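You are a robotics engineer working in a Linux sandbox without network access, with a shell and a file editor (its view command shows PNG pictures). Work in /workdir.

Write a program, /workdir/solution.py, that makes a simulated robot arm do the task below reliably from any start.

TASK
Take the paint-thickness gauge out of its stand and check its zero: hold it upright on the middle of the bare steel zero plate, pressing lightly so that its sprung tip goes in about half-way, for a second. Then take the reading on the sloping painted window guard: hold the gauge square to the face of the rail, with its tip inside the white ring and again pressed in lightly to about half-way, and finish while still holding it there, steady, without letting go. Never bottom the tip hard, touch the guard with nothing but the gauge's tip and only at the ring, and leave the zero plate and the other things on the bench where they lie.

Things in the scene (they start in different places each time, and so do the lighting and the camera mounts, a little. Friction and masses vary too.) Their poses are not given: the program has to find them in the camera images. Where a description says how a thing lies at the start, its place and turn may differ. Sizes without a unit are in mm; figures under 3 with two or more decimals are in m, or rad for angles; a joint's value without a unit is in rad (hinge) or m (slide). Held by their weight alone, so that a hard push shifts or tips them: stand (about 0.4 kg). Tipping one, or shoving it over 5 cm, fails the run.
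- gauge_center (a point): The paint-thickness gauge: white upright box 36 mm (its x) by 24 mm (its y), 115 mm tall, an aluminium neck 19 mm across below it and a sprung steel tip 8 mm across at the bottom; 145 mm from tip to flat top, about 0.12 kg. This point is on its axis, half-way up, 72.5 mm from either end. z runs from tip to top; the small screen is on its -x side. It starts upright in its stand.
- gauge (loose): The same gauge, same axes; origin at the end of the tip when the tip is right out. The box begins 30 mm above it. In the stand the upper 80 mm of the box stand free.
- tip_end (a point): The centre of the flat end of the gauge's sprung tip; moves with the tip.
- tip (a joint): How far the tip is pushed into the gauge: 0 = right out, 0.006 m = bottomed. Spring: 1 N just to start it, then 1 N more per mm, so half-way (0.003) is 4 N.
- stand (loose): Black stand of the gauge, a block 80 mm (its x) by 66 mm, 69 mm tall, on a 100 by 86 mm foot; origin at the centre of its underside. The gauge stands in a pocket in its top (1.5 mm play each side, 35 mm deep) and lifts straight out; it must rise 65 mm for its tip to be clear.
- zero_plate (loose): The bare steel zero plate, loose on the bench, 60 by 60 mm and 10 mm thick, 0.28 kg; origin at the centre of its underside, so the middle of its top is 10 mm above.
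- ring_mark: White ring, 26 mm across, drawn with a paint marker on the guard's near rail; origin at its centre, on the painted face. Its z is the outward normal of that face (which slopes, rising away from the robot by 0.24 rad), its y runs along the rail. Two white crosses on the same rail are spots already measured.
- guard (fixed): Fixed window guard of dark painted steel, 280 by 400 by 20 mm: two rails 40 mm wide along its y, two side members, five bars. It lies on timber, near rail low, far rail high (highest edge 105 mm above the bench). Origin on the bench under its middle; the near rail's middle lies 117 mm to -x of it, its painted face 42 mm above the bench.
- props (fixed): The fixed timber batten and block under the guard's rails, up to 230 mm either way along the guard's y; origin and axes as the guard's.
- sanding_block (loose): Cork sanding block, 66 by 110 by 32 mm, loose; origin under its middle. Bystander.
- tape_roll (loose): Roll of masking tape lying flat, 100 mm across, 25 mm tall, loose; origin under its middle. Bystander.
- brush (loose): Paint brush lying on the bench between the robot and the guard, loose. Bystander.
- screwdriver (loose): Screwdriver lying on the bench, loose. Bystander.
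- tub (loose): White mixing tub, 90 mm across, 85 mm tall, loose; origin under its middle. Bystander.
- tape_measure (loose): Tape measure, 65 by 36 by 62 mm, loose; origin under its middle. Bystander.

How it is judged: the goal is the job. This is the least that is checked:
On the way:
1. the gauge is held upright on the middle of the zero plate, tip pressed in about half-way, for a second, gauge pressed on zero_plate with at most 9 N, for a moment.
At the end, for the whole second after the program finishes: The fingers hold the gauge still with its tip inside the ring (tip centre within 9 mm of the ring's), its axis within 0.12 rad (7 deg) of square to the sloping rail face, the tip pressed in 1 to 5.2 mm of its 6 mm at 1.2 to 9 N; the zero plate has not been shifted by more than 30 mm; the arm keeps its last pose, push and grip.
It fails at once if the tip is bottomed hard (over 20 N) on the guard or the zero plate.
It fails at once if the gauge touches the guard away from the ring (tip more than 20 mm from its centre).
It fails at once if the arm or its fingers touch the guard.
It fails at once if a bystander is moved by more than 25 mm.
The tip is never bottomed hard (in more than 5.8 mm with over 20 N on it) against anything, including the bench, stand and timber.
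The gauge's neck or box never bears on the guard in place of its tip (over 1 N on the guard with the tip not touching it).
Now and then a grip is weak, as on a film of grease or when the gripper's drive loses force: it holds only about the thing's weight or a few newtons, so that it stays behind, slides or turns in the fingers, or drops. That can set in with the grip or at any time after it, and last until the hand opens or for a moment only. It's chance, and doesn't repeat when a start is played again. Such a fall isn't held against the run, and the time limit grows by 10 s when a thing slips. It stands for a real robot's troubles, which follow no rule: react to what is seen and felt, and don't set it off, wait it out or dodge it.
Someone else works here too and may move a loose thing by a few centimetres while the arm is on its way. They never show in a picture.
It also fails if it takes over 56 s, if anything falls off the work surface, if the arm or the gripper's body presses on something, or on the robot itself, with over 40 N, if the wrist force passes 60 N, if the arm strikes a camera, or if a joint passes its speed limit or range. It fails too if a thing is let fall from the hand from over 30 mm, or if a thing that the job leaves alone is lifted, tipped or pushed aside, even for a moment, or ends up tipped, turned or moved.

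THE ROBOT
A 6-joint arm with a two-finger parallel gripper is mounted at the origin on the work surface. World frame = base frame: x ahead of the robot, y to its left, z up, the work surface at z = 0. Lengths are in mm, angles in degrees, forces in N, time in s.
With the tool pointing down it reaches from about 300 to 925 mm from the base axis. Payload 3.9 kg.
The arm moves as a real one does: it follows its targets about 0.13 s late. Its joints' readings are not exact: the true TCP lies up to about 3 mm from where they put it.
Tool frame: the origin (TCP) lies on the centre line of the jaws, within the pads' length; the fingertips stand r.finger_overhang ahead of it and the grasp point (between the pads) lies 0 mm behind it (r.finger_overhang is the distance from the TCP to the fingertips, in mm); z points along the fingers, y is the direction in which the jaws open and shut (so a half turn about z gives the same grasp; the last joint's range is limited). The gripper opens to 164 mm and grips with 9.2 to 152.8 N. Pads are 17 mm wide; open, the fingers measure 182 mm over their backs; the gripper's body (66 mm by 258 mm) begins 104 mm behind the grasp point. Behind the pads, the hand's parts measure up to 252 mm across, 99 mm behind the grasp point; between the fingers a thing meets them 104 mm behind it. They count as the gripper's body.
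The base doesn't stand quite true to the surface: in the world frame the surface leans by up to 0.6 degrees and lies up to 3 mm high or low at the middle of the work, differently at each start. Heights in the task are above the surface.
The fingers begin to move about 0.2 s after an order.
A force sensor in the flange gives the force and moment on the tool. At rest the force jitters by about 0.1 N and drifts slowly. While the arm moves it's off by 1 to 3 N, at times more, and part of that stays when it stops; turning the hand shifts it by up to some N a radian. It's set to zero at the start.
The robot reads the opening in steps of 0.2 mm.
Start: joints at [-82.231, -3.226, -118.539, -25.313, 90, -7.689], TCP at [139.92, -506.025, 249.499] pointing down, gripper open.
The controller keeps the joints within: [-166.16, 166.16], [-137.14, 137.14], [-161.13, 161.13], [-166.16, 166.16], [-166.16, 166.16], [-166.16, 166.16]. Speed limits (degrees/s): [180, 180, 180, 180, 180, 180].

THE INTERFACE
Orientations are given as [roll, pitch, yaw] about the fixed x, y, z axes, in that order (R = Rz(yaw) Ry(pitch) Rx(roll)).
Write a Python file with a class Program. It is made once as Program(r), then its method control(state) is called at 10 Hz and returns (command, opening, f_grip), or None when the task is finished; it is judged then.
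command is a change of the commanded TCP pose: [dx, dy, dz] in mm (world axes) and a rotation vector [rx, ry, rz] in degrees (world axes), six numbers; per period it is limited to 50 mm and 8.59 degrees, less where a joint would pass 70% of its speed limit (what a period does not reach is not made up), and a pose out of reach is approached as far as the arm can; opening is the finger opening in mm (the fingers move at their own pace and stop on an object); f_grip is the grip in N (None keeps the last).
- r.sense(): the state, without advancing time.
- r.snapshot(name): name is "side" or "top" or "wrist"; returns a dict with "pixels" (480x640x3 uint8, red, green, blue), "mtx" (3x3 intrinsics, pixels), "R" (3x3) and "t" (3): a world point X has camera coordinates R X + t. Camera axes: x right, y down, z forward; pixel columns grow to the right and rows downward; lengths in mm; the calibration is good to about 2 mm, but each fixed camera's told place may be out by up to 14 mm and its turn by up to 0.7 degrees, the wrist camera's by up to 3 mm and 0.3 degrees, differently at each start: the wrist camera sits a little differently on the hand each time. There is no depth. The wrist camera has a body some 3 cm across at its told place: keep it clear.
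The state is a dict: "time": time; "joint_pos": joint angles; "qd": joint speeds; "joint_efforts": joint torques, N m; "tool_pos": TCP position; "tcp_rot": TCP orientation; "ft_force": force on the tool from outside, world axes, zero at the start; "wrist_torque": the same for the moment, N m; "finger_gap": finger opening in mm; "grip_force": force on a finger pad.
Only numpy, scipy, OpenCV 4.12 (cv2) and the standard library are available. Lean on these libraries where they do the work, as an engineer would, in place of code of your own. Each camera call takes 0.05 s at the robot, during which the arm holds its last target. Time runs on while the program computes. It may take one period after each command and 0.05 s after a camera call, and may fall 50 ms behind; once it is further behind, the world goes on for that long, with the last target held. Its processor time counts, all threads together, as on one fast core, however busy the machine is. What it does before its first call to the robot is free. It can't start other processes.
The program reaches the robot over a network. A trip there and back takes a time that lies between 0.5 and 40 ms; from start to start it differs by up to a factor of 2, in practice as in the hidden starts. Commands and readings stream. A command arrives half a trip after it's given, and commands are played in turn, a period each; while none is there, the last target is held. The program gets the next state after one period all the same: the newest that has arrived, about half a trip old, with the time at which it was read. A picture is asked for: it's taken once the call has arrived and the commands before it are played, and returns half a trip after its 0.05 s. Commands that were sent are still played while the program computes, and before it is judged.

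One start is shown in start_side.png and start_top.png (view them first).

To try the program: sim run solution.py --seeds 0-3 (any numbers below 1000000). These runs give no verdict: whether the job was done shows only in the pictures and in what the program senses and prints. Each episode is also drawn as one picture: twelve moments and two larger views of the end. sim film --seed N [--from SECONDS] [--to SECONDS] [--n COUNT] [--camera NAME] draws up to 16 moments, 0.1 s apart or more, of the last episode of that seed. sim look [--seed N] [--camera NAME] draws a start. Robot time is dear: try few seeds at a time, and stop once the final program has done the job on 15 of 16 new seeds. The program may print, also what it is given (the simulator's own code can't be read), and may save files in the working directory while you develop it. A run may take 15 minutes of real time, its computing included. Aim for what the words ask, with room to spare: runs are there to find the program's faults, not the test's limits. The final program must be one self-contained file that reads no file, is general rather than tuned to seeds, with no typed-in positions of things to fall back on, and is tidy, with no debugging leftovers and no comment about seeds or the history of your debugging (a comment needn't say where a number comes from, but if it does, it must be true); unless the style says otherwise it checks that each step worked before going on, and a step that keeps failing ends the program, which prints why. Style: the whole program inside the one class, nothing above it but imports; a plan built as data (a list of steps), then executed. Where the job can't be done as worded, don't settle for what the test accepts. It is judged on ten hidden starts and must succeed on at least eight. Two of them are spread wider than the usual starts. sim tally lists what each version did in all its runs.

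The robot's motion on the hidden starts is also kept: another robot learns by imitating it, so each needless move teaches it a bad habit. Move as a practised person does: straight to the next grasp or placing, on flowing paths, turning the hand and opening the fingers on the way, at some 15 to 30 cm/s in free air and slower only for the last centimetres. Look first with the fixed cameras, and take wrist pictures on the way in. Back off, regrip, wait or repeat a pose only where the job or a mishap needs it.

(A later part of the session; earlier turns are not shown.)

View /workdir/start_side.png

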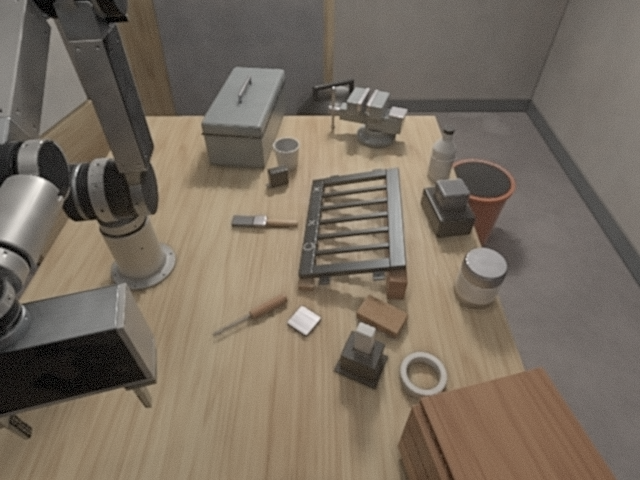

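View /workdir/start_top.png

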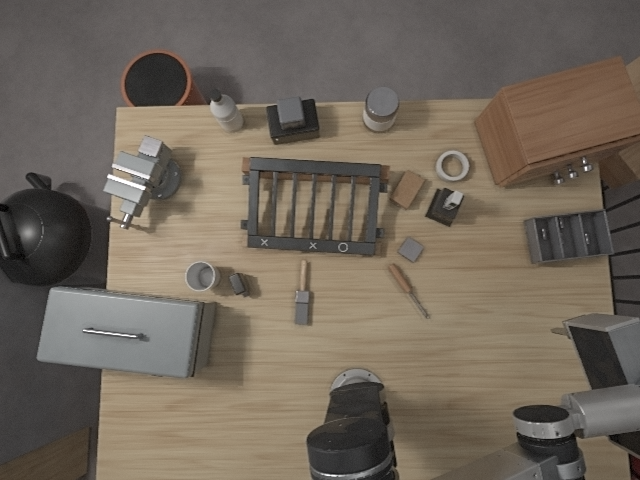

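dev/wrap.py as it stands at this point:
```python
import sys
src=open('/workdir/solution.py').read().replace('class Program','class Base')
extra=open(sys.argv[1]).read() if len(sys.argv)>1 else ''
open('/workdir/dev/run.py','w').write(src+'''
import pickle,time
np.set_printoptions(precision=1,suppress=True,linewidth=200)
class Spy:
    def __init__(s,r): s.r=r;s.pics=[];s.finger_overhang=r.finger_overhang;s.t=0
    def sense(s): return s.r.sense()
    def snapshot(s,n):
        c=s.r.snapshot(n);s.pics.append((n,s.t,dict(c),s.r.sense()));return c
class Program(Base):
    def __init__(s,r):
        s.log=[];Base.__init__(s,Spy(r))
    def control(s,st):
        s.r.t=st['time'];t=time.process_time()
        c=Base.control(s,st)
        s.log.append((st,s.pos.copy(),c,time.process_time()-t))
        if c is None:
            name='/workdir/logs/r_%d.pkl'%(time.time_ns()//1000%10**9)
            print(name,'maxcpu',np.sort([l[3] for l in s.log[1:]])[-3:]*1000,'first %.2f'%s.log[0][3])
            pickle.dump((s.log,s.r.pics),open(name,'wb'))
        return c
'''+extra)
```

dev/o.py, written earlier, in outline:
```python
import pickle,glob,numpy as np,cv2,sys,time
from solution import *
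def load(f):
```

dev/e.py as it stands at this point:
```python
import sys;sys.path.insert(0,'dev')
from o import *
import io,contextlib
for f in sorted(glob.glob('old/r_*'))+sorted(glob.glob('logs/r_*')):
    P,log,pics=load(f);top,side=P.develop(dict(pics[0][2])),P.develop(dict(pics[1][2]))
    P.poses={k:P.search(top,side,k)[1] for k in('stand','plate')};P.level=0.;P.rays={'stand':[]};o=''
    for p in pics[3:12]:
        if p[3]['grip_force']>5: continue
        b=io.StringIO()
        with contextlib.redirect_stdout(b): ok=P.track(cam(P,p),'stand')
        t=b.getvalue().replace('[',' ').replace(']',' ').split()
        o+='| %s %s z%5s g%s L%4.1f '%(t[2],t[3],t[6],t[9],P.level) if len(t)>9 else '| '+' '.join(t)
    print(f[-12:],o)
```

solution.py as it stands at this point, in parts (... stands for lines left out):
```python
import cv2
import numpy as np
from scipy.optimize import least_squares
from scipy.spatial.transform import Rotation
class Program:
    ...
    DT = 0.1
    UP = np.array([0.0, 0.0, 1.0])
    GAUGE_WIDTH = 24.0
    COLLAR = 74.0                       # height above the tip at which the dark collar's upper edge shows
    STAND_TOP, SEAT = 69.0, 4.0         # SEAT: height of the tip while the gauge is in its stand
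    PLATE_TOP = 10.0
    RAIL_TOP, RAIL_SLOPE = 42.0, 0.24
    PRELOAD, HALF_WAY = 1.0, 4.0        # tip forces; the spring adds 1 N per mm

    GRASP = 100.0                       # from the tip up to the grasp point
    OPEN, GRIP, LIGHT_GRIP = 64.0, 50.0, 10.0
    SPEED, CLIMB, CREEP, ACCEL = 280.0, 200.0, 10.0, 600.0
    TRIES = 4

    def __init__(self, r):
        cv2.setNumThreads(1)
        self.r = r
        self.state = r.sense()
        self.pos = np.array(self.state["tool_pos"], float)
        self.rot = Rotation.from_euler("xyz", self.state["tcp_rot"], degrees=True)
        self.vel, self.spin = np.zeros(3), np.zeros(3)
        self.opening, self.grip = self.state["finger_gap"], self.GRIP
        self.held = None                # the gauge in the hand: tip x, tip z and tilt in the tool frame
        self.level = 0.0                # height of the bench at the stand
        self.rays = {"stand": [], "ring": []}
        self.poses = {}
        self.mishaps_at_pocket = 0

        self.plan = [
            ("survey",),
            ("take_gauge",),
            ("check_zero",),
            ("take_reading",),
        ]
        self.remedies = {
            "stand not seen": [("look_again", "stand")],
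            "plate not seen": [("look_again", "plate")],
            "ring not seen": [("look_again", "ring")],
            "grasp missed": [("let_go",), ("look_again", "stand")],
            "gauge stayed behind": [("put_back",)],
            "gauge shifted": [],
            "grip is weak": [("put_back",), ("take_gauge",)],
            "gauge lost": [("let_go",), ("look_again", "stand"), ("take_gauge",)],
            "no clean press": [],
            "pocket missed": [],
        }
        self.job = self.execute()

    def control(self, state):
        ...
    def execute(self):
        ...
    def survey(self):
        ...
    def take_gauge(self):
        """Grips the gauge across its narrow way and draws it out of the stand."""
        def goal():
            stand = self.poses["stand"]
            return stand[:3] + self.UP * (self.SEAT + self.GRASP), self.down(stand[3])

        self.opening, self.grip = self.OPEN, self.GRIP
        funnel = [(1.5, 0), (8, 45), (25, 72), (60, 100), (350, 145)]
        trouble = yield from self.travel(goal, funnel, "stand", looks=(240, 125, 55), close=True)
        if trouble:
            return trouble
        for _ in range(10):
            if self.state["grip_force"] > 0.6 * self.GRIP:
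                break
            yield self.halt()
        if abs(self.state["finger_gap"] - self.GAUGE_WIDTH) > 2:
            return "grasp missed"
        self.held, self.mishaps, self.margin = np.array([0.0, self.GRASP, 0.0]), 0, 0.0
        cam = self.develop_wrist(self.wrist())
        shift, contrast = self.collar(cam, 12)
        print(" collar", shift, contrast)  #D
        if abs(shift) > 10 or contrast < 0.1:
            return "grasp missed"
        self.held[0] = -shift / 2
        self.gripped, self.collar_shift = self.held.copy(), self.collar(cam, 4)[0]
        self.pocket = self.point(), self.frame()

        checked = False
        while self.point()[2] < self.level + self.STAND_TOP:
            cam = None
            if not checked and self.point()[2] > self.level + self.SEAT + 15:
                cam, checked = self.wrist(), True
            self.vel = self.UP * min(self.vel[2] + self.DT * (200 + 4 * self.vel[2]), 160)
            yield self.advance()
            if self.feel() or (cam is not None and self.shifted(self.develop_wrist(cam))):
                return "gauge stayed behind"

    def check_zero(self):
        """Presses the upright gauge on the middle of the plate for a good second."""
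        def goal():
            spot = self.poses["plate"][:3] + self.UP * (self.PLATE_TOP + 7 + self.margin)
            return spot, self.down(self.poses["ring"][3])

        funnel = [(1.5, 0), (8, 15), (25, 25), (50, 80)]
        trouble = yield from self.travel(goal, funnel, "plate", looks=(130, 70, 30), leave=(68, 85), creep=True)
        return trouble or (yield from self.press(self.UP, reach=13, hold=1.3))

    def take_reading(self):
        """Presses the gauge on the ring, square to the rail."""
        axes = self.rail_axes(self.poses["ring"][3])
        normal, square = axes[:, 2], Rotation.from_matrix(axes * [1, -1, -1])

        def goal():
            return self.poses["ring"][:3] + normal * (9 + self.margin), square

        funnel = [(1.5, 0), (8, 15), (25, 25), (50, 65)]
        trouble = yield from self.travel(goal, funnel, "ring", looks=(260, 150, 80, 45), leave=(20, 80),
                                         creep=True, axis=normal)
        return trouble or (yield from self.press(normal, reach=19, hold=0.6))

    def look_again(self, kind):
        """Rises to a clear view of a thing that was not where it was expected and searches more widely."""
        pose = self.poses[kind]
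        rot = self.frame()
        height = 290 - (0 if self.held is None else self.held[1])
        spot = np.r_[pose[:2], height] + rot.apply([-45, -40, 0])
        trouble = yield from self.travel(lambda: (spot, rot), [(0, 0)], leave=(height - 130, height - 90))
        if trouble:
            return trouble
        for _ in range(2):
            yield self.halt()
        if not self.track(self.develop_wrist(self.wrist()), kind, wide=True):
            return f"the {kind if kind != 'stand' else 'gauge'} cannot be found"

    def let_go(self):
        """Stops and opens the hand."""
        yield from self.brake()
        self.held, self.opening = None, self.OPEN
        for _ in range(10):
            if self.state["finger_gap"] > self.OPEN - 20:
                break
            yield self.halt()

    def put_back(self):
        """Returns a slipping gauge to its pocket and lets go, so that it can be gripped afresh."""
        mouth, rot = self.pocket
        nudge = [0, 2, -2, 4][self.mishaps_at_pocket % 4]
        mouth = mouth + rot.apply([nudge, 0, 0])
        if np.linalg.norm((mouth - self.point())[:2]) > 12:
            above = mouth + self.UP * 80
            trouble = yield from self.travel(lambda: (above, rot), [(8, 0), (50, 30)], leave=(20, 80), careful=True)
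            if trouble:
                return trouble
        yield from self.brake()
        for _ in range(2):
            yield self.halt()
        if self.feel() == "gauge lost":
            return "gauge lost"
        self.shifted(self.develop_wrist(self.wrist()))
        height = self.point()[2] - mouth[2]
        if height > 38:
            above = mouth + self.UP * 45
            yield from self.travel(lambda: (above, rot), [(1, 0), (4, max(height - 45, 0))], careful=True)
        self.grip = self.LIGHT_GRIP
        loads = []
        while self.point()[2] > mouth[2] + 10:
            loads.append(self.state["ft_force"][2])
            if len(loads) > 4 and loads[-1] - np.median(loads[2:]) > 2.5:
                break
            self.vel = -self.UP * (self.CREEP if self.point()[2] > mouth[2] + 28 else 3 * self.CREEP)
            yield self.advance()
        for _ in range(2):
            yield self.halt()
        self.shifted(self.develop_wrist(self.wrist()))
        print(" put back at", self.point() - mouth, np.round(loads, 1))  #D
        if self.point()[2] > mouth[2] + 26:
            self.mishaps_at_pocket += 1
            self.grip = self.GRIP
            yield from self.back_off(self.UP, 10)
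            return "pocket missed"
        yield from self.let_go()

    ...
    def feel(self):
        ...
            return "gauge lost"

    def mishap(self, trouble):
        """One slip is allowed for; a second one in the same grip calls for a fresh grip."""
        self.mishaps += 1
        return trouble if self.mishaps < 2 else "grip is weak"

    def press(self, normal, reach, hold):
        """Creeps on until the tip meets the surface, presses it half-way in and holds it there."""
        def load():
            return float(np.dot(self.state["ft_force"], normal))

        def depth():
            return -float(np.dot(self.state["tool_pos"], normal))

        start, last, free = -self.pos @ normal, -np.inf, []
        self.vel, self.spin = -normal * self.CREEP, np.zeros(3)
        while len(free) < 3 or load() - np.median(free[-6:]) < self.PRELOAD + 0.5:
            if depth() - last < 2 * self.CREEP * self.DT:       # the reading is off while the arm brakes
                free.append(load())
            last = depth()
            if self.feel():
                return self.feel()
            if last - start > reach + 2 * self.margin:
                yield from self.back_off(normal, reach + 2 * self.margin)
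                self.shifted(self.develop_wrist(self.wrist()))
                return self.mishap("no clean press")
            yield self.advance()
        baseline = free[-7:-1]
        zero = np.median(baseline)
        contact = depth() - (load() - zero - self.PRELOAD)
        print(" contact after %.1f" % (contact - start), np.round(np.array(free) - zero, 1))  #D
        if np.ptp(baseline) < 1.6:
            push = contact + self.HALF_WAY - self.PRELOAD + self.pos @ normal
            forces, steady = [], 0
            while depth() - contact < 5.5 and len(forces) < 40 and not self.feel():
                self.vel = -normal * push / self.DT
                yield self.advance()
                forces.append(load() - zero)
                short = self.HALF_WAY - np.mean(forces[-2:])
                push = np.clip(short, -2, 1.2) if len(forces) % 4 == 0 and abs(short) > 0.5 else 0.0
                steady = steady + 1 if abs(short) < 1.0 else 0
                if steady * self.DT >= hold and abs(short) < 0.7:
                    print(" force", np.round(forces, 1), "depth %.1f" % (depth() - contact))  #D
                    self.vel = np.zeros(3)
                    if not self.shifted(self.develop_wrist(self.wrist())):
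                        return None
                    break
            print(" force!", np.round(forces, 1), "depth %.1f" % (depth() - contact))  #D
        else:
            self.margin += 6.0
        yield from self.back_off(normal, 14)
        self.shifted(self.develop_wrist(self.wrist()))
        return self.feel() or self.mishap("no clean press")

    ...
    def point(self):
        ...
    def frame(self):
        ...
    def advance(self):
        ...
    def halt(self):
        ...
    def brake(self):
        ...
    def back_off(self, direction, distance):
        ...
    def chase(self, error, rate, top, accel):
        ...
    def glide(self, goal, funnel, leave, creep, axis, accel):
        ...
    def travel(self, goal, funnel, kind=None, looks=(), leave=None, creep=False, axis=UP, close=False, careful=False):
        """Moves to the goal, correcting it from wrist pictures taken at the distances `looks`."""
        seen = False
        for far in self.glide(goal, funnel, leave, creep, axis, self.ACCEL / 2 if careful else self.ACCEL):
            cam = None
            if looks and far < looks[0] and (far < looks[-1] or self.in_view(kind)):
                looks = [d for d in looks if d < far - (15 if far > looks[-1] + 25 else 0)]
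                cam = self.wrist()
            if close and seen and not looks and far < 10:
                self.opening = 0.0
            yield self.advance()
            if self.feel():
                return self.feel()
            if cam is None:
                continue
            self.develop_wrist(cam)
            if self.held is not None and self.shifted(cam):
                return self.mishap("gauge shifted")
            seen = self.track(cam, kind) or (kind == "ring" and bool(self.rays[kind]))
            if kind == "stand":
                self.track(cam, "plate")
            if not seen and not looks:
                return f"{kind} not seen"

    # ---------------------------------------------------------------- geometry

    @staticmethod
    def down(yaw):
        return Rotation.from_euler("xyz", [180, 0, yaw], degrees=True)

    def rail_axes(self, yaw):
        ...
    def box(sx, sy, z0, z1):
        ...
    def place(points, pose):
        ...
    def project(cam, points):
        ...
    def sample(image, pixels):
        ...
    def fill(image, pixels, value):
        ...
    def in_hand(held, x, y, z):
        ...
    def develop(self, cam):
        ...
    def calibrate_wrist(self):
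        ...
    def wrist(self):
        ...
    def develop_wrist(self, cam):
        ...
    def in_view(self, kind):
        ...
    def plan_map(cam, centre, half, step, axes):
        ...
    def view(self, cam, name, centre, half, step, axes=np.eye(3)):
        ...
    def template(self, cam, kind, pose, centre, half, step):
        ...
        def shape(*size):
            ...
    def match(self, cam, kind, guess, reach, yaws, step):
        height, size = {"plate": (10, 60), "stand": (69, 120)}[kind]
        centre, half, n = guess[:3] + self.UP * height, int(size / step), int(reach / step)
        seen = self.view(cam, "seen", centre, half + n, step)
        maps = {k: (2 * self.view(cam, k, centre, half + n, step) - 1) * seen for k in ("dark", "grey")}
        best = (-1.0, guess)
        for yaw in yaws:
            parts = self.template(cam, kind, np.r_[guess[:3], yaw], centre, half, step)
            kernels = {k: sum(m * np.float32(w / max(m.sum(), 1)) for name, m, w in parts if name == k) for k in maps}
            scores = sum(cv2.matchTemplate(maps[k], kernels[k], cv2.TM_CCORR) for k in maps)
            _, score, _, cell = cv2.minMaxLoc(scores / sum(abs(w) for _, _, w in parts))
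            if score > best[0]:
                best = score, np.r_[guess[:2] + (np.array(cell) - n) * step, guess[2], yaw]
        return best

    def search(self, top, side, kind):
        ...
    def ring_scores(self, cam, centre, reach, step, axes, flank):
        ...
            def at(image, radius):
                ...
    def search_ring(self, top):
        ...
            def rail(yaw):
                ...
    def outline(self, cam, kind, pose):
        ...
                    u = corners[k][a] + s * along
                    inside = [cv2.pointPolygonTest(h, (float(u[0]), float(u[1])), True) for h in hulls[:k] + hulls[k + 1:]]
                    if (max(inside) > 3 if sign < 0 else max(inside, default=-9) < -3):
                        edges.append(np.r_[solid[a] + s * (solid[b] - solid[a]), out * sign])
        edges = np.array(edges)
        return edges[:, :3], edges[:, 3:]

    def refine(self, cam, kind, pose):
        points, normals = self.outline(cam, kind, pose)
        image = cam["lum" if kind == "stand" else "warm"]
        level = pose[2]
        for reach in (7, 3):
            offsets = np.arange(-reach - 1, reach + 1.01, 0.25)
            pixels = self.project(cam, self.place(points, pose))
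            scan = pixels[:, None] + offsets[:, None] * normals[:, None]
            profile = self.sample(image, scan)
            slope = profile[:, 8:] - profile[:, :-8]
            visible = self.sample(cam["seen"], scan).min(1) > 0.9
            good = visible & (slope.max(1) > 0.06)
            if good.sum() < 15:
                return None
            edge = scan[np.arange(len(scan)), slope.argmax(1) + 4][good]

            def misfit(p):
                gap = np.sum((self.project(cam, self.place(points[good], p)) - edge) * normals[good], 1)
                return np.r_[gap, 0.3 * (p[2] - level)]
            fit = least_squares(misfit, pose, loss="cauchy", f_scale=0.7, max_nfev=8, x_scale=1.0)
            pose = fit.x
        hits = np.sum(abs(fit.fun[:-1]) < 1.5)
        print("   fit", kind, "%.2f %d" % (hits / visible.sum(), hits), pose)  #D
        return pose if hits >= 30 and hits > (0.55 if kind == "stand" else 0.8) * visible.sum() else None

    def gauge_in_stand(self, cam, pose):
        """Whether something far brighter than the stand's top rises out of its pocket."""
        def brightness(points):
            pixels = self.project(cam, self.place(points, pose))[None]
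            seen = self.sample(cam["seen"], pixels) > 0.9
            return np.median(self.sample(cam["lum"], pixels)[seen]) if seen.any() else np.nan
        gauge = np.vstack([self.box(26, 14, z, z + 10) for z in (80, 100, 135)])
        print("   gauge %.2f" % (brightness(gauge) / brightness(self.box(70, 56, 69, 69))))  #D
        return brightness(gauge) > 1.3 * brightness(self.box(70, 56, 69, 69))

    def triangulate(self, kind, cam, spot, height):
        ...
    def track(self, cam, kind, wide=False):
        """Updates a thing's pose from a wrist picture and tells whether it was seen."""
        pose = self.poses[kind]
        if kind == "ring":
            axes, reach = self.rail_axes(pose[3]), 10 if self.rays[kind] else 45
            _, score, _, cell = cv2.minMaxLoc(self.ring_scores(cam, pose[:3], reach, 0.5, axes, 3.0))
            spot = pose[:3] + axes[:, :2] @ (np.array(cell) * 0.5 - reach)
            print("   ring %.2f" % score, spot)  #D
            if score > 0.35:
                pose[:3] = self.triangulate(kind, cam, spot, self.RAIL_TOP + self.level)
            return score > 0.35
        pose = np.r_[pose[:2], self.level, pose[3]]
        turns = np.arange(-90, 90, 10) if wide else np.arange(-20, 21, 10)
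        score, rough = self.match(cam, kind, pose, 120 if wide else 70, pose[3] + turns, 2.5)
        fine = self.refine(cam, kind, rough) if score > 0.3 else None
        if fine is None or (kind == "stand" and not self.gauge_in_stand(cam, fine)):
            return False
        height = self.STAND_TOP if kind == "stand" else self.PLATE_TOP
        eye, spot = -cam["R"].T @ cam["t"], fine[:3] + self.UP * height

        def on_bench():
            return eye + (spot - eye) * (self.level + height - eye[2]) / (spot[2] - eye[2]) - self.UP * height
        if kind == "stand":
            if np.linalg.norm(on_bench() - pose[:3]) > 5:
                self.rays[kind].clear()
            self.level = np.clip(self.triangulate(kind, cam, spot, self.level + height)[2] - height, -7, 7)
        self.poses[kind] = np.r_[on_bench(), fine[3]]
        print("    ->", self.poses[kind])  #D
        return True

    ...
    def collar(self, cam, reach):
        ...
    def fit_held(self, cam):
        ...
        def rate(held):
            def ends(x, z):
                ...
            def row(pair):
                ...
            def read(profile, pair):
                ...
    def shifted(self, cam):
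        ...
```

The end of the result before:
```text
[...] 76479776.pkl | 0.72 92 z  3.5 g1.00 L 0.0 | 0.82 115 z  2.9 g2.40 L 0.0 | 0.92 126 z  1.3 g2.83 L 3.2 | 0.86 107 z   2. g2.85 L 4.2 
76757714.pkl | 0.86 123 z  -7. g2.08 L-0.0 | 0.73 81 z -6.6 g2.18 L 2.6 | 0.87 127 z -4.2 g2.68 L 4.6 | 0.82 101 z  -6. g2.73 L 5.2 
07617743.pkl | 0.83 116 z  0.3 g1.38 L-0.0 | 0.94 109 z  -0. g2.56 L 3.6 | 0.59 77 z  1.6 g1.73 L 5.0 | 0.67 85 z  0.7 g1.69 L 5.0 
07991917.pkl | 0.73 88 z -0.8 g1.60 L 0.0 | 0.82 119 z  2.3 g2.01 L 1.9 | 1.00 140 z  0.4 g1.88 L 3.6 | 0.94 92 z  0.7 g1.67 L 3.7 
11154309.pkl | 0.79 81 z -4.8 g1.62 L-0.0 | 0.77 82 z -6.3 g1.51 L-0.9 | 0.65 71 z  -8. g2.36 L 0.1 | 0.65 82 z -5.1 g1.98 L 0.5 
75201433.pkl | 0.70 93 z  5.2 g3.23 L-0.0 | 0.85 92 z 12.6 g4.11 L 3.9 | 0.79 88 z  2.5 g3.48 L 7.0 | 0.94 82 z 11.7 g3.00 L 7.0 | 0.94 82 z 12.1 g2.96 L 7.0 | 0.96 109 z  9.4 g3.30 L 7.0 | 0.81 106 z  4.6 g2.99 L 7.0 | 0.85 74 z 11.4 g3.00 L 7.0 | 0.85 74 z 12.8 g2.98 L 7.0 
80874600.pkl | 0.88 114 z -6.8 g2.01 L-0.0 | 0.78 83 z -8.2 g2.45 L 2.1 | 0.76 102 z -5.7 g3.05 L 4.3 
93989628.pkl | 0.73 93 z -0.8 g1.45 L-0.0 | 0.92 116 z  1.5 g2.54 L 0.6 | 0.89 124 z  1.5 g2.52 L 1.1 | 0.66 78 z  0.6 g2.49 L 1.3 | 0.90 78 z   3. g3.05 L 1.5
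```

```bash
cd /workdir; python3 - <<'E'
s=open('solution.py').read()
def rep(a,b,n=1):
    global s
    assert s.count(a)>=1,a
    s=s.replace(a,b)
rep('(kind == "stand" and not self.gauge_in_stand(cam, fine))','(wide and kind == "stand" and not self.gauge_in_stand(cam, fine))')
rep('(0.55 if kind == "stand" else 0.8)','(0.45 if kind == "stand" else 0.75)')
rep("OPEN, GRIP, LIGHT_GRIP = 64.0, 50.0, 10.0","OPEN = 64.0\n    LIGHT_GRIP, GRIP, FIRM_GRIP = 10.0, 50.0, 150.0")
rep('''            if self.feel() or (cam is not None and self.shifted(self.develop_wrist(cam))):
                return "gauge stayed behind"''','''            if self.lost() or self.slack() or (cam is not None and self.shifted(self.develop_wrist(cam))):
                return "gauge slips in the stand"''')
rep('"gauge stayed behind": [','"gauge slips in the stand": [')
rep(", leave=(68, 85), creep=True)",", leave=self.LEAVE, creep=True)")
rep("leave=(20, 80)","leave=self.LEAVE")
rep("    TRIES = 4\n","    LEAVE = (20.0, 80.0)                # tip heights between which a carry gathers sideways speed\n    TRIES = 4\n")
a=s.index("    def feel(");b=s.index("    def press(")
s=s[:a]+'''    def lost(self):
        """Whether the fingers have shut where the gauge should be."""
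        return self.held is not None and self.state["finger_gap"] < self.GAUGE_WIDTH - 4

    def slack(self):
        """Whether the gripper's drive has lost its force."""
        return self.held is not None and self.state["grip_force"] < 0.4 * self.GRIP

    def mishap(self, trouble):
        """The first slip in a grip is met by squeezing harder, the second by gripping afresh."""
        self.grip = self.FIRM_GRIP
        self.mishaps += 1
        if self.lost():
            return "gauge lost"
        return trouble if self.mishaps < 2 else "grip is weak"

'''+s[b:]
rep('''            if self.feel():
                return self.feel()
            if last''','''            if self.lost():
                return "gauge lost"
            if last''')
rep("and not self.feel():","and not self.lost():")
rep("return self.feel() or self.mishap","return self.mishap")
rep('if self.feel() == "gauge lost":','if self.lost():')
rep("if not self.shifted(self.develop_wrist(self.wrist())):\n                        return None","if not self.shifted(self.develop_wrist(self.wrist())) and not self.slack():\n                        return None")
rep("push = contact + self.HALF_WAY - self.PRELOAD + self.pos @ normal","push = contact + self.HALF_WAY - self.PRELOAD + self.GIVE + self.pos @ normal")
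rep("    GRASP = 100.0 ","    GIVE = 0.5                          # how far the arm stops short of its target in a press\n    GRASP = 100.0 ")
rep("        self.grip = self.LIGHT_GRIP\n","        if height > 30:\n            self.grip = self.LIGHT_GRIP     # should the box land on the rim, it slides instead of jamming\n")
rep("            self.grip = self.GRIP\n            yield from self.back_off","            self.grip = self.FIRM_GRIP\n            yield from self.back_off")
a=s.index("        seen = False\n");b=s.index("    # ---------------------------------------------------------------- geometry")
s=s[:a]+'''        seen, unwatched = False, 0
        for far in self.glide(goal, funnel, leave, creep, axis, self.ACCEL / 2 if careful else self.ACCEL):
            due = bool(looks) and far < looks[0] and (far < looks[-1] or self.in_view(kind))
            unwatched += 3 if self.slack() else 1
            watch = self.held is not None and not careful and unwatched > 6 and far > 30
            cam = self.wrist() if due or watch else None
            if self.slack():
                self.grip = self.FIRM_GRIP
            if close and not looks and far < 10:
                self.opening = 0.0
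            yield self.advance()
            if self.lost():
                return "gauge lost"
            if cam is None:
                continue
            unwatched = 0
            self.develop_wrist(cam)
            if self.held is not None and self.shifted(cam):
                return self.mishap("gauge shifted")
            if due:
                looks = [d for d in looks if d < far]
                seen = self.track(cam, kind) or kind in self.settled
                if kind == "stand":
                    self.track(cam, "plate")
                if not seen and not looks:
                    return f"{kind} not seen"

'''+s[b:]
rep("        seen, unwatched = False, 0\n","        unwatched = 0\n")
rep("        self.poses = {}\n","        self.poses = {}\n        self.settled = set()            # things whose place needs no confirming from close by\n")
rep('''self.RAIL_TOP + self.level)
''','''self.RAIL_TOP + self.level)
                self.settled.add(kind)
''')
rep('''cannot be found"
''','''cannot be found"
        self.settled.add(kind)
''')
open('solution.py','w').write(s)
E
cat > dev/inj.py <<'E'
import os
MODE=open('/workdir/dev/mode').read().split()
class Program(Program):
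    def control(s,st):
        c=super().control(st)
        if c is None: return c
        c=list(c);t=st['time'];d=s.__dict__
        if s.held is not None: d.setdefault('t0',t)
        if MODE[0]=='move':
            if t>float(MODE[1]) and 'm1' not in d: d['m1']=1;s.poses['stand'][:2]+=[25,-30];s.poses['stand'][3]+=12
            if 't0' in d and t>d['t0']+float(MODE[2]) and 'm2' not in d: d['m2']=1;s.poses['plate'][:2]+=[38,15]
        if MODE[0]=='weak' and 't0' in d and t>d['t0']+float(MODE[1]):
            if c[1]>30 or d.get('n',0)>=int(MODE[3]): d['over']=1
            if 'over' not in d: c[1]=float(MODE[2]);d['n']=d.get('n',0)+1
        return tuple(c)
E
python3 dev/wrap.py dev/inj.py; echo move 2.2 1.2 > dev/mode;  sim run dev/run.py --seeds 12,15 | grep -v "drawn\|printed" | cut -c1-170;  echo weak 1.2 23.95 100 > dev/mode;  sim run dev/run.py --seeds 16 | grep -v "drawn\|printed" | cut -c1-170
```

```text
seed 12: ran (18.46 s, 0.23 s of it while the program computed)
  peaks (forces smoothed over 0.04 s; joint_speed as a share of its limit): {'wrist_N': 4.36, 'joint_speed': 0.25}
    [np.float32(0.68), np.float32(0.0), np.float32(0.08)]
    stand 0.75 [ 599. -275.    0.  -30.]
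    plate 0.85 [495. -62.   0.  30.]
    ring 0.68 [410.  232.5  42.   -8. ]
       fit stand 0.71 95 [ 603.3 -287.2    5.   -29.4]
        -> [ 604.9 -285.7   -0.   -29.4]
       fit stand 0.83 92 [ 602.4 -287.     6.6  -29.4]
        -> [ 602.7 -285.8   -0.   -29.4]
       fit stand 0.79 106 [ 601.8 -286.9    4.3  -29.6]
        -> [ 601.7 -286.8    4.1  -29.6]
     collar 2.9630061676083126 0.36004748940467834
       held 0.00 0.37 [ -3.  102.5  -0.5]
       held 0.28 0.28 [ 0.5 97.5  1.5]
       held 0.52 0.21 [ 0.2 98.2  1.5]
       fit plate 0.25 16 [564.   24.5   3.3  34.3]
       held 0.45 0.22 [ 0.2 96.8  1.2]
       fit plate 0.25 18 [561.3   5.4   2.5  46.5]
       held 0.49 0.22 [ 0.3 96.   1.2]
       fit plate 0.17 13 [563.9   5.6   3.7  45. ]
    6.3 s, check_zero: plate not seen
       held 0.53 0.21 [ 0.2 98.2  1.5]
       fit plate 1.00 57 [497.8 -67.   13.7 -63.5]
        -> [496.5 -68.    4.1 -63.5]
       held 0.42 0.24 [ 0.4 95.2  1.2]
       fit plate 1.00 52 [497.6 -68.3   8.8 -63.3]
        -> [497.  -68.5   4.1 -63.3]
       held 0.50 0.21 [ 0.2 98.5  1.5]
       fit plate 0.98 47 [498.1 -69.1   9.9 -63. ]
        -> [497.1 -69.    4.1 -63. ]
       held 0.55 0.20 [ 0.3 96.   1.2]
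       fit plate 0.98 51 [498.  -69.4   9.4 -63.1]
        -> [497.  -69.2   4.1 -63.1]
     contact after 7.0 [ 0.2 -0.   0.3 -0.1 -0.7  0.1 -0.2  0.1  0.3]
     force [2.7 3.6 3.3 3.5 3.6 4.  4.5 4.7 4.3 4.4 4.7 4.7 4.4 3.7] depth 3.1
       held 0.52 0.21 [ 0.2 98.2  1.5]
       held 0.54 0.21 [ 0.2 98.2  1.5]
       held 0.30 0.29 [ 1.  96.   1.8]
       held 0.25 0.30 [ 1.  96.   1.8]
       ring 0.81 [409.5 225.5  42.1]
       held 0.36 0.26 [ 1.  96.   1.8]
       ring 0.83 [409.1 224.8  46. ]
       held 0.21 0.31 [ 1.  96.   1.8]
       ring 0.53 [408.8 224.9  45.6]
     contact after 10.8 [-0.5 -0.4 -0.6 -0.4  0.   0.1  0.  -0.3 -0.3 -0.   0.3  0.5]
     force [2.8 3.3 3.4 3.4 3.6 3.8 4.1] depth 3.5
       held 0.28 0.22 [ 1.  96.   1.8]
    Holding the gauge on the ring.
    /workdir/logs/r_765820770.pkl maxcpu [68.2 70.6 70.7] first 0.24
seed 15: stopped at 3.00 s: the force at the wrist passed 60 N (3.0 s, 0.17 s of it while the program computed)
  peaks (forces smoothed over 0.04 s; joint_speed as a share of its limit): {'wrist_N': 61.25, 'joint_speed': 0.2}
    [np.float32(0.69), np.float32(0.01), np.float32(0.03)]
    stand 0.67 [ 459. -237.    0.    0.]
    plate 0.76 [ 482. -357.    0.   75.]
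    ring 0.69 [537.5 252.5  42.  -10. ]
       fit stand 0.58 72 [ 464.4 -237.    -7.2    3.4]
        -> [ 463.  -239.7   -0.     3.4]
       fit plate 0.96 67 [ 481.7 -359.4   17.2   69.7]
        -> [ 485.4 -358.6   -0.    69.7]
       fit stand 0.69 75 [ 463.  -238.6   -4.8    4.2]
        -> [ 462.9 -239.6    0.2    4.2]
       fit plate 0.96 68 [ 483.4 -359.3   23.6   68.3]
        -> [ 484.9 -361.8    0.2   68.3]
       fit stand 0.93 79 [ 460.2 -243.5  -18.8    3.9]
        -> [ 465.4 -244.     0.2    3.9]
       fit plate 1.00 44 [ 484.  -363.6   -0.7   68.2]
        -> [ 484.2 -363.4    0.2   68.2]
2 run
seed 16: ran (30.52 s, 0.26 s of it while the program computed)
  peaks (forces smoothed over 0.04 s; joint_speed as a share of its limit): {'wrist_N': 4.27, 'joint_speed': 0.25}
    [np.float32(0.6), np.float32(0.0), np.float32(0.0)]
    stand 0.78 [ 551. -382.    0.  -15.]
    plate 0.82 [ 475. -270.    0.   75.]
    ring 0.60 [415.  102.5  42.   -3. ]
       fit stand 0.76 99 [ 559.5 -371.5    5.7  -17.7]
        -> [ 561.8 -369.8    0.   -17.7]
       fit plate 1.00 62 [ 485.  -257.9    9.1   67.4]
        -> [ 486.8 -253.1    0.    67.4]
       fit stand 0.89 117 [ 558.2 -371.2    6.5  -17.6]
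        -> [ 558.2 -371.2    6.2  -17.6]
       fit plate 1.00 33 [ 485.6 -256.5    8.2   67.5]
        -> [ 485.4 -255.6    6.2   67.5]
       fit stand 0.85 92 [ 558.  -370.7   10.4  -17.8]
        -> [ 557.3 -370.5    7.   -17.8]
     collar -0.642008642724887 0.2984718680381775
       held 0.02 0.31 [ 0.9 97.   0.2]
       held 0.55 0.19 [ -0.3 105.8   0.8]
       fit plate 1.00 29 [ 485.  -255.3    7.    67.4]
       held 0.80 0.16 [ -0.9 105.8   0.5]
       fit plate 1.00 33 [ 484.6 -255.4    6.2   67.4]
        -> [ 484.7 -255.4    7.    67.4]
       held 0.77 0.16 [ -1.  106.2   0.5]
       fit plate 1.00 46 [ 484.7 -255.9    9.5   67.4]
        -> [ 484.2 -255.8    7.    67.4]
     contact after 6.4 [-0.1  0.1  0.3  0.2 -0.1 -0.1  0.1]
     force [2.8 3.  3.6 3.3 3.4 4.2 4.4 4.3 4.2 4.3 4.3 4.2 4.3 4.3 4.7] depth 3.6
       held 0.89 0.19 [ -1.8 103.8  -0.5]
     force! [2.8 3.  3.6 3.3 3.4 4.2 4.4 4.3 4.2 4.3 4.3 4.2 4.3 4.3 4.7] depth 3.6
       held 0.46 0.21 [ -0.7 105.2   0.2]
    9.2 s, check_zero: no clean press
       held 0.45 0.21 [ -0.7 105.2   0.2]
       fit plate 1.00 54 [ 484.4 -256.     8.1   67.4]
        -> [ 484.2 -255.9    7.    67.4]
     contact after 6.4 [-0.1 -0.1  0.   0.6  0.2 -0.  -0.2 -0.2  1.5]
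     force [2.9 3.9 3.8 4.3 3.9 3.7 3.9 3.7 3.9 3.8 3.8 3.8 3.9 3.9] depth 3.0
       held 0.42 0.21 [ -0.5 102.2   0. ]
     force! [2.9 3.9 3.8 4.3 3.9 3.7 3.9 3.7 3.9 3.8 3.8 3.8 3.9 3.9] depth 3.0
       held 0.13 0.19 [ 2.7 99.   2. ]
    12.7 s, check_zero: grip is weak
       held -0.00 0.25 [ 3. 98.  2.]
       held -1.12 0.38 [ 2.  97.   0.8]
     put back at [0.  0.  9.1] [-1.1 -0.2 -0.6 -0.5 -0.6 -0.4 -0.7 -0.5 -0.8 -0.9 -0.9 -0.5 -0.3 -0.  -0.3 -0.9 -0.7 -0.2 -0.3  0.3 -0.7 -0.4 -0.7 -0.5]
       fit stand 0.97 96 [ 557.7 -371.1    7.6  -17.4]
        -> [ 557.5 -371.     7.   -17.4]
     collar -1.0072465812543245 0.3433404564857483
       held 0.06 0.36 [-1.1 98.2 -1.2]
       held 0.50 0.19 [ -0.3 106.    0.8]
       fit plate 1.00 29 [ 485.  -255.4    7.    67.6]
       held 0.61 0.17 [ -1.4 106.8   0. ]
       fit plate 1.00 35 [ 484.5 -255.3    5.6   67.4]
        -> [ 484.8 -255.4    7.    67.4]
       held 0.58 0.17 [ -0.3 106.    0.8]
       fit plate 1.00 46 [ 484.7 -256.     9.9   67.5]
        -> [ 484.1 -255.9    7.    67.5]
     contact after 7.0 [ 0.2  0.2  0.3 -0.2 -0.3  0.1 -0.1  1.3]
     force [3.1 4.  4.4 4.4 4.3 4.2 4.4 4.4 4.4 4.6 4.5 4.4 4.7] depth 3.0
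       held 0.47 0.17 [ -1.4 105.5  -0.2]
       held 0.63 0.18 [ -1.4 106.8   0. ]
       held 0.41 0.23 [ -0.5 102.5   0. ]
       held 0.42 0.23 [ -0.5 102.2   0. ]
       ring 0.81 [422.  116.2  43.5]
       held 0.47 0.23 [ 3.  97.5  2. ]
       ring 0.78 [421.2 114.3  48.8]
       held 0.40 0.22 [  2.6 100.8   2.2]
       ring 0.70 [421.2 114.6  47.2]
     contact after 8.0 [ 0.3  0.2 -0.1  0.4  0.1 -0.3  0.3 -0.3  0.7]
     force [3.  3.5 3.7 3.9 4.  3.7 3.7] depth 3.0
       held 0.50 0.21 [ 3.  97.5  2. ]
    Holding the gauge on the ring.
    /workdir/logs/r_802529213.pkl maxcpu [66.2 67.6 75.7] first 0.24
1 run
```

```bash
cd /workdir; ls -t pics | head -3; sim film --seed 15 --from 1.8 --to 3.0 --n 12 --camera wrist
```

```text
film_47_16.png
film_46_15.png
film_46_12.png
picture: /workdir/pics/part_0_15.png
```

View /workdir/pics/part_0_15.png

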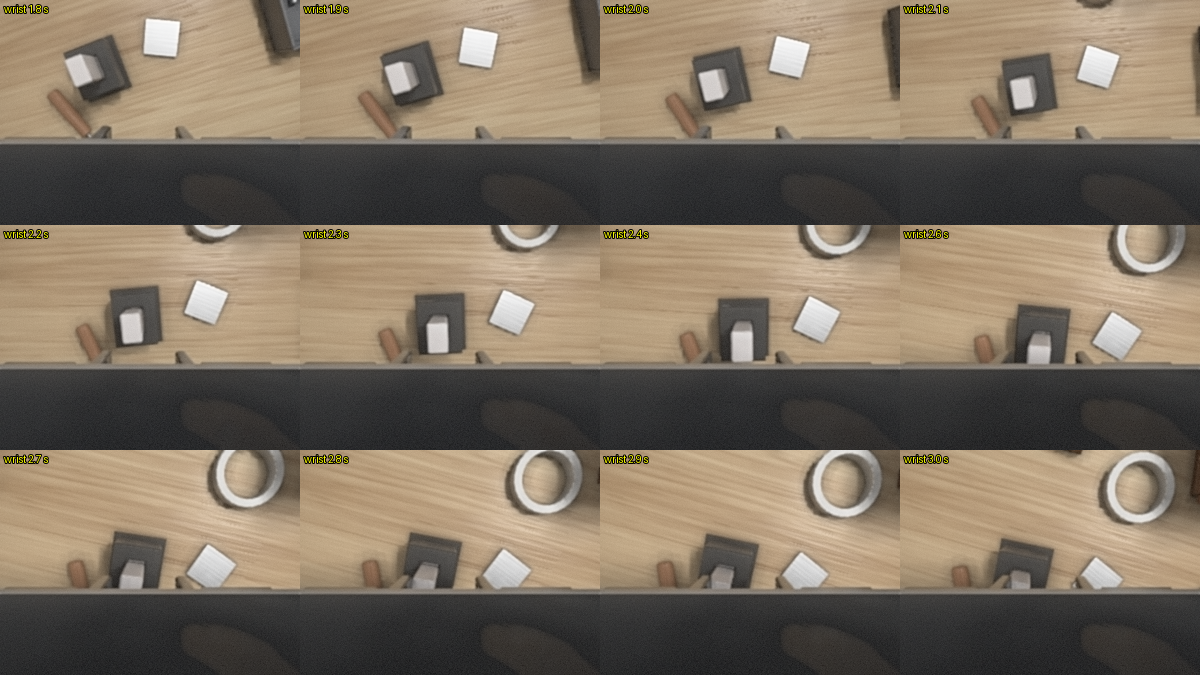

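```bash
cd /workdir; python3 - <<'E'
s=open('solution.py').read()
def rep(a,b,n=1):
    global s
    assert s.count(a)>=1,a
    s=s.replace(a,b)
rep("looks=(240, 125, 55)","looks=(220, 95, 40)")
rep("OPEN = 64.0","OPEN = 84.0")
rep("close and not looks and far < 10","close and not looks and far < 16")
rep("self.OPEN - 20","self.GAUGE_WIDTH + 20")
rep('''            _, score, _, cell = cv2.minMaxLoc(scores / sum(abs(w) for _, _, w in parts))
''','''            weights = sum(abs(kernel) for kernel in kernels.values())
            if visible is None:
                visible = np.maximum(cv2.matchTemplate(seen, weights / weights.sum(), cv2.TM_CCORR), 0.4)
            _, score, _, cell = cv2.minMaxLoc(scores / (visible * weights.sum()))
''')
rep("        best = (-1.0, guess)\n","        best, visible = (-1.0, guess), None\n")
a=s.index("    def refine(");b=s.index("    def gauge_in_stand")
s=s[:a]+'''    def refine(self, cam, kind, pose):
        """Fits the outline to the picture's edges; returns the pose, or None if too little of it fits."""
        points, normals = self.outline(cam, kind, pose)
        image = cam["lum" if kind == "stand" else "warm"]

        def pixels(p):                  # p: x, y, yaw and the pixels by which blur makes bright things grow
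            return self.project(cam, self.place(points, [p[0], p[1], pose[2], p[2]])) - p[3] * normals

        params = np.r_[pose[:2], pose[3], 0]
        for reach in (8, 3):
            scan = pixels(params)[:, None] + np.arange(-reach - 1, reach + 1.01, 0.25)[:, None] * normals[:, None]
            profile = self.sample(image, scan)
            slope = profile[:, 8:] - profile[:, :-8]
            visible = self.sample(cam["seen"], scan).min(1) > 0.9
            good = visible & (slope.max(1) > 0.06)
            if good.sum() < 15:
                return None
            edge = scan[np.arange(len(scan)), slope.argmax(1) + 4]
            fit = least_squares(lambda p: np.r_[np.sum((pixels(p) - edge) * normals, 1)[good], p[3]],
                                params, loss="cauchy", f_scale=0.7, max_nfev=8)
            params = fit.x
        hits = np.sum(abs(fit.fun[:-1]) < 1.5)
        print("   fit", kind, "%.2f %d" % (hits / visible.sum(), hits), params)  #D
        if hits < 25 or hits < (0.45 if kind == "stand" else 0.75) * visible.sum():
            return None
        return np.r_[params[:2], pose[2], params[2]]

'''+s[b:]
rep('''        print("    ->", self.poses[kind])  #D
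''','')
rep('''            if due:
                looks = [d for d in looks if d < far]
                seen = self.track(cam, kind) or kind in self.settled
                if kind == "stand":
                    self.track(cam, "plate")
                if not seen and not looks:
                    return f"{kind} not seen"
''','''            if due:
                looks = [d for d in looks if d < far]
                seen = self.track(cam, kind) or kind in self.settled
                if kind == "stand" and self.in_view("plate"):
                    self.track(cam, "plate")
                if not seen and not looks:
                    return f"{kind} not seen"
''')
open('solution.py','w').write(s)
E
cat > dev/e.py <<'E'
import sys;sys.path.insert(0,'dev')
from o import *
import io,contextlib
rng=np.random.default_rng(0)
for f in sorted(glob.glob('old/r_*'))+sorted(glob.glob('logs/r_*')):
    P,log,pics=load(f);top,side=P.develop(dict(pics[0][2])),P.develop(dict(pics[1][2]))
    P.poses={k:P.search(top,side,k)[1] for k in('stand','plate')};P.level=0.;P.rays={'stand':[]};o='';o2=''
    for p in pics[3:14]:
        kind='plate' if p[3]['grip_force']>5 else 'stand';P.held=np.array([0,100,0.]) if kind=='plate' else None
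        if np.linalg.norm(p[3]['tool_pos'][:2]-P.poses[kind][:2])>(60 if kind=='plate' else 300): continue
        b=io.StringIO();c=cam(P,p)
        with contextlib.redirect_stdout(b):
            ok=P.track(c,kind);true=P.poses[kind].copy();t=b.getvalue().replace('[',' ').replace(']',' ').split();n=0;keep=(P.level,list(P.rays['stand']))
            for k in range(4):
                a=rng.uniform(0,6.3);P.poses[kind]=true+[45*np.cos(a),45*np.sin(a),0,rng.uniform(-20,20)];ok2=P.track(c,kind);n+=ok2 and np.linalg.norm(P.poses[kind][:2]-true[:2])<2.5;P.level=keep[0];P.rays['stand']=list(keep[1])
            P.poses[kind]=true
        o+='|%s %s %s b%s L%.1f %.0f,%.0f n%d '%(kind[0],t[2],t[3],t[7],P.level,*true[:2],n) if len(t)>7 else '| '+' '.join(t)
    print(f[-9:-4],o)
E
python3 dev/e.py
```

```text
59175 |s 0.89 127 b-0.3 L-0.0 588,-327 n4 |s 0.87 118 b-0.4 L2.7 588,-327 n4 |s 0.95 92 b-0.7 L4.6 587,-327 n4 |p 0.94 47 b-0.1 L4.6 582,-181 n4 |p 0.98 52 b0.6 L4.6 583,-180 n4 
41045 |s 0.66 99 b0.4 L0.0 578,-286 n4 |s 0.80 115 b0.8 L-2.1 577,-284 n4 |s 0.70 92 b0.6 L-2.8 577,-284 n2 |p 1.00 21 b0.2 L-2.8 415,-337 n0 |p 1.00 51 b0.3 L-2.8 425,-344 n4 
69646 |s 0.85 102 b-1. L-0.0 505,-428 n4 |s 0.89 131 b-0.3 L4.7 504,-429 n3 |s 0.89 106 b0. L6.5 504,-429 n2 |p 0.98 50 b-0.4 L6.5 532,-240 n4 |p 1.00 48 b0.1 L6.5 532,-240 n4 
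18245 |s 0.79 108 b-0.2 L-0.0 419,-182 n4 |s 0.84 95 b-0.1 L1.6 418,-183 n4 |s 1.00 110 b-0.1 L2.5 417,-182 n4 |s 0.92 107 b0.1 L2.8 417,-182 n2 |p 1.00 72 b-0.2 L2.8 601,-332 n4 |p 1.00 55 b0.2 L2.8 601,-333 n4 
18694 |s 0.81 66 b-0.2 L-0.0 450,-201 n4 |s 0.75 79 b0.8 L2.2 450,-202 n4 |s 0.73 92 b-0.7 L3.3 449,-202 n3 |p 1.00 62 b0.1 L3.3 597,-402 n4 |p 1.00 53 b0.1 L3.3 597,-402 n4 
16904 |s 0.78 98 b0.2 L-0.0 502,-174 n4 |s 0.81 96 b0.3 L0.2 501,-174 n4 |s 0.70 81 b-0.1 L2.8 500,-175 n4 |s 0.64 63 b-0.4 L3.9 500,-175 n3 |p 1.00 61 b0.2 L3.9 508,-404 n4 |p 1.00 53 b0.4 L3.9 508,-405 n4 
07147 |s 0.82 75 b-0. L-0.0 383,-295 n4 |s 0.80 75 b-0.1 L0.3 383,-295 n4 |s 0.93 99 b0.1 L2.7 381,-295 n4 |s 0.88 110 b0.4 L3.5 382,-296 n2 |p 1.00 53 b-0.2 L3.5 434,-88 n4 |p 1.00 51 b-0.1 L3.5 434,-88 n4 
42918 |s 0.77 104 b-0.3 L-0.0 481,-152 n4 |s 0.78 90 b-0.4 L0.5 481,-152 n4 |s 0.93 126 b0.3 L2.9 480,-153 n3 |s 0.89 113 b0.4 L4.1 480,-153 n4 |p 1.00 39 b-0.1 L4.1 415,-386 n4 |p 1.00 52 b0.2 L4.1 415,-386 n4 
17541 |s 0.82 119 b-1. L-0.0 604,-286 n4 |s 0.87 102 b-1.2 L1.9 603,-286 n4 |s 0.80 99 b0.6 L6.0 602,-288 n4 |s 0.76 85 b-0.1 L7.0 602,-287 n4 |p 1.00 33 b-0.7 L7.0 497,-69 n4 |p 0.98 51 b-0.3 L7.0 498,-69 n4 
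99631 |s 0.73 104 b0. L-0.0 436,-209 n4 |s 0.89 131 b-0.4 L0.8 436,-209 n4 |s 0.89 130 b0. L1.4 435,-209 n3 |s 0.90 113 b0.1 L1.8 435,-209 n3 |p 1.00 58 b-0.3 L1.8 575,-274 n4 |p 1.00 52 b-0.3 L1.8 576,-274 n4 
79776 |s 0.75 96 b-0.8 L0.0 596,-326 n4 |s 0.85 99 b-0.5 L3.3 594,-326 n4 |s 0.91 127 b0.1 L5.0 594,-326 n4 |s 0.83 105 b0.2 L5.1 594,-327 n3 |p 1.00 37 b0. L5.1 497,-152 n4 |p 1.00 49 b0.4 L5.1 497,-152 n4 
57714 |s 0.78 111 b0.9 L-0.0 414,-287 n4 |s 0.64 72 b0.6 L3.4 413,-290 n4 |s 0.77 101 b-0.3 L6.3 413,-291 n4 |s 0.61 75 b-0.1 L7.0 412,-290 n4 |p 1.00 64 b-0.1 L7.0 446,-440 n4 |p 1.00 55 b0.5 L7.0 446,-440 n4 
17743 |s 0.84 117 b-0.2 L-0.0 521,-201 n4 |s 0.93 108 b0. L3.9 519,-203 n4 |s 0.56 75 b0.2 L5.0 520,-203 n3 |s 0.66 82 b0.7 L5.1 520,-203 n4 |p 1.00 23 b0.6 L5.1 390,-297 n0 |p 1.00 45 b0.1 L5.1 387,-299 n4 
91917 |s 0.74 89 b-0.1 L-0.0 463,-379 n4 |s 0.88 128 b-0.6 L2.2 462,-380 n4 |s 1.00 140 b0.2 L4.2 461,-380 n3 |s 0.97 95 b-0. L4.7 461,-380 n3 |p 1.00 59 b0. L4.7 486,-134 n4 |p 1.00 48 b0.3 L4.7 486,-133 n4 
54309 |s 0.76 78 b-0.1 L-0.0 402,-236 n4 |s 0.83 85 b-0.6 L-1.8 402,-234 n4 |s 0.76 84 b0.9 L2.8 402,-237 n4 |s 0.72 88 b-0.2 L4.9 400,-236 n3 |p 1.00 57 b0.5 L4.9 532,-182 n4 |p 1.00 53 b0.8 L4.9 533,-182 n4 
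01433 |s 0.77 103 b-0.9 L0.0 605,-286 n4 |s 0.86 94 b-0.9 L4.4 603,-287 n4 |s 0.88 98 b0.6 L7.0 602,-288 n4 |s 0.86 75 b-0.5 L7.0 601,-287 n4 |s 0.85 74 b-0.6 L7.0 601,-287 n4 |s 0.96 109 b-0.1 L7.0 601,-287 n4 |s 0.86 107 b0.1 L7.0 602,-287 n4 |s 0.86 75 b-0.4 L7.0 601,-287 n4 |s 0.80 70 b-0.8 L7.0 601,-287 n4 |s 0.93 109 b-0.1 L7.0 601,-287 n4 |s 0.86 108 b0.1 L7.0 602,-287 n2 
74600 |s 0.74 95 b0.8 L-0.0 414,-287 n4 |s 0.72 76 b0.5 L3.1 414,-290 n4 |s 0.76 102 b1.2 L5.6 414,-292 n4 |p 1.00 59 b-0.1 L5.6 446,-440 n4 |p 0.98 54 b0.4 L5.6 446,-440 n4 |p 1.00 52 b0.6 L5.6 446,-439 n4 
89628 |s 0.73 93 b-0.1 L-0.0 436,-209 n4 |s 0.94 118 b-0.2 L0.7 435,-209 n4 |s 0.89 124 b-0. L1.1 435,-209 n4 |s 0.75 88 b-1.6 L2.3 435,-210 n2 |s 0.94 82 b-0.1 L2.4 436,-209 n4 |s 0.99 86 b-0.5 L2.6 436,-210 n4 |s 0.98 140 b0.1 L2.4 436,-209 n4 
20770 |s 0.78 104 b-0.9 L-0.0 605,-286 n4 |s 0.87 95 b-0.9 L4.4 603,-287 n4 |s 0.77 101 b-0.1 L7.0 602,-287 n4 | | |p 0.56 15 b0.5 L7.0 495,-62 n0 
29213 |s 0.82 106 b-1. L0.0 562,-370 n4 |s 0.89 117 b-0.9 L5.9 558,-371 n4 |s 0.82 89 b-0.2 L7.0 558,-371 n2 |p 1.00 29 b-0. L7.0 485,-255 n4 |s 0.28 34 b-0.2 L7.0 558,-371 n0 |s 0.33 52 b-0.2 L7.0 558,-371 n0 | | |
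```

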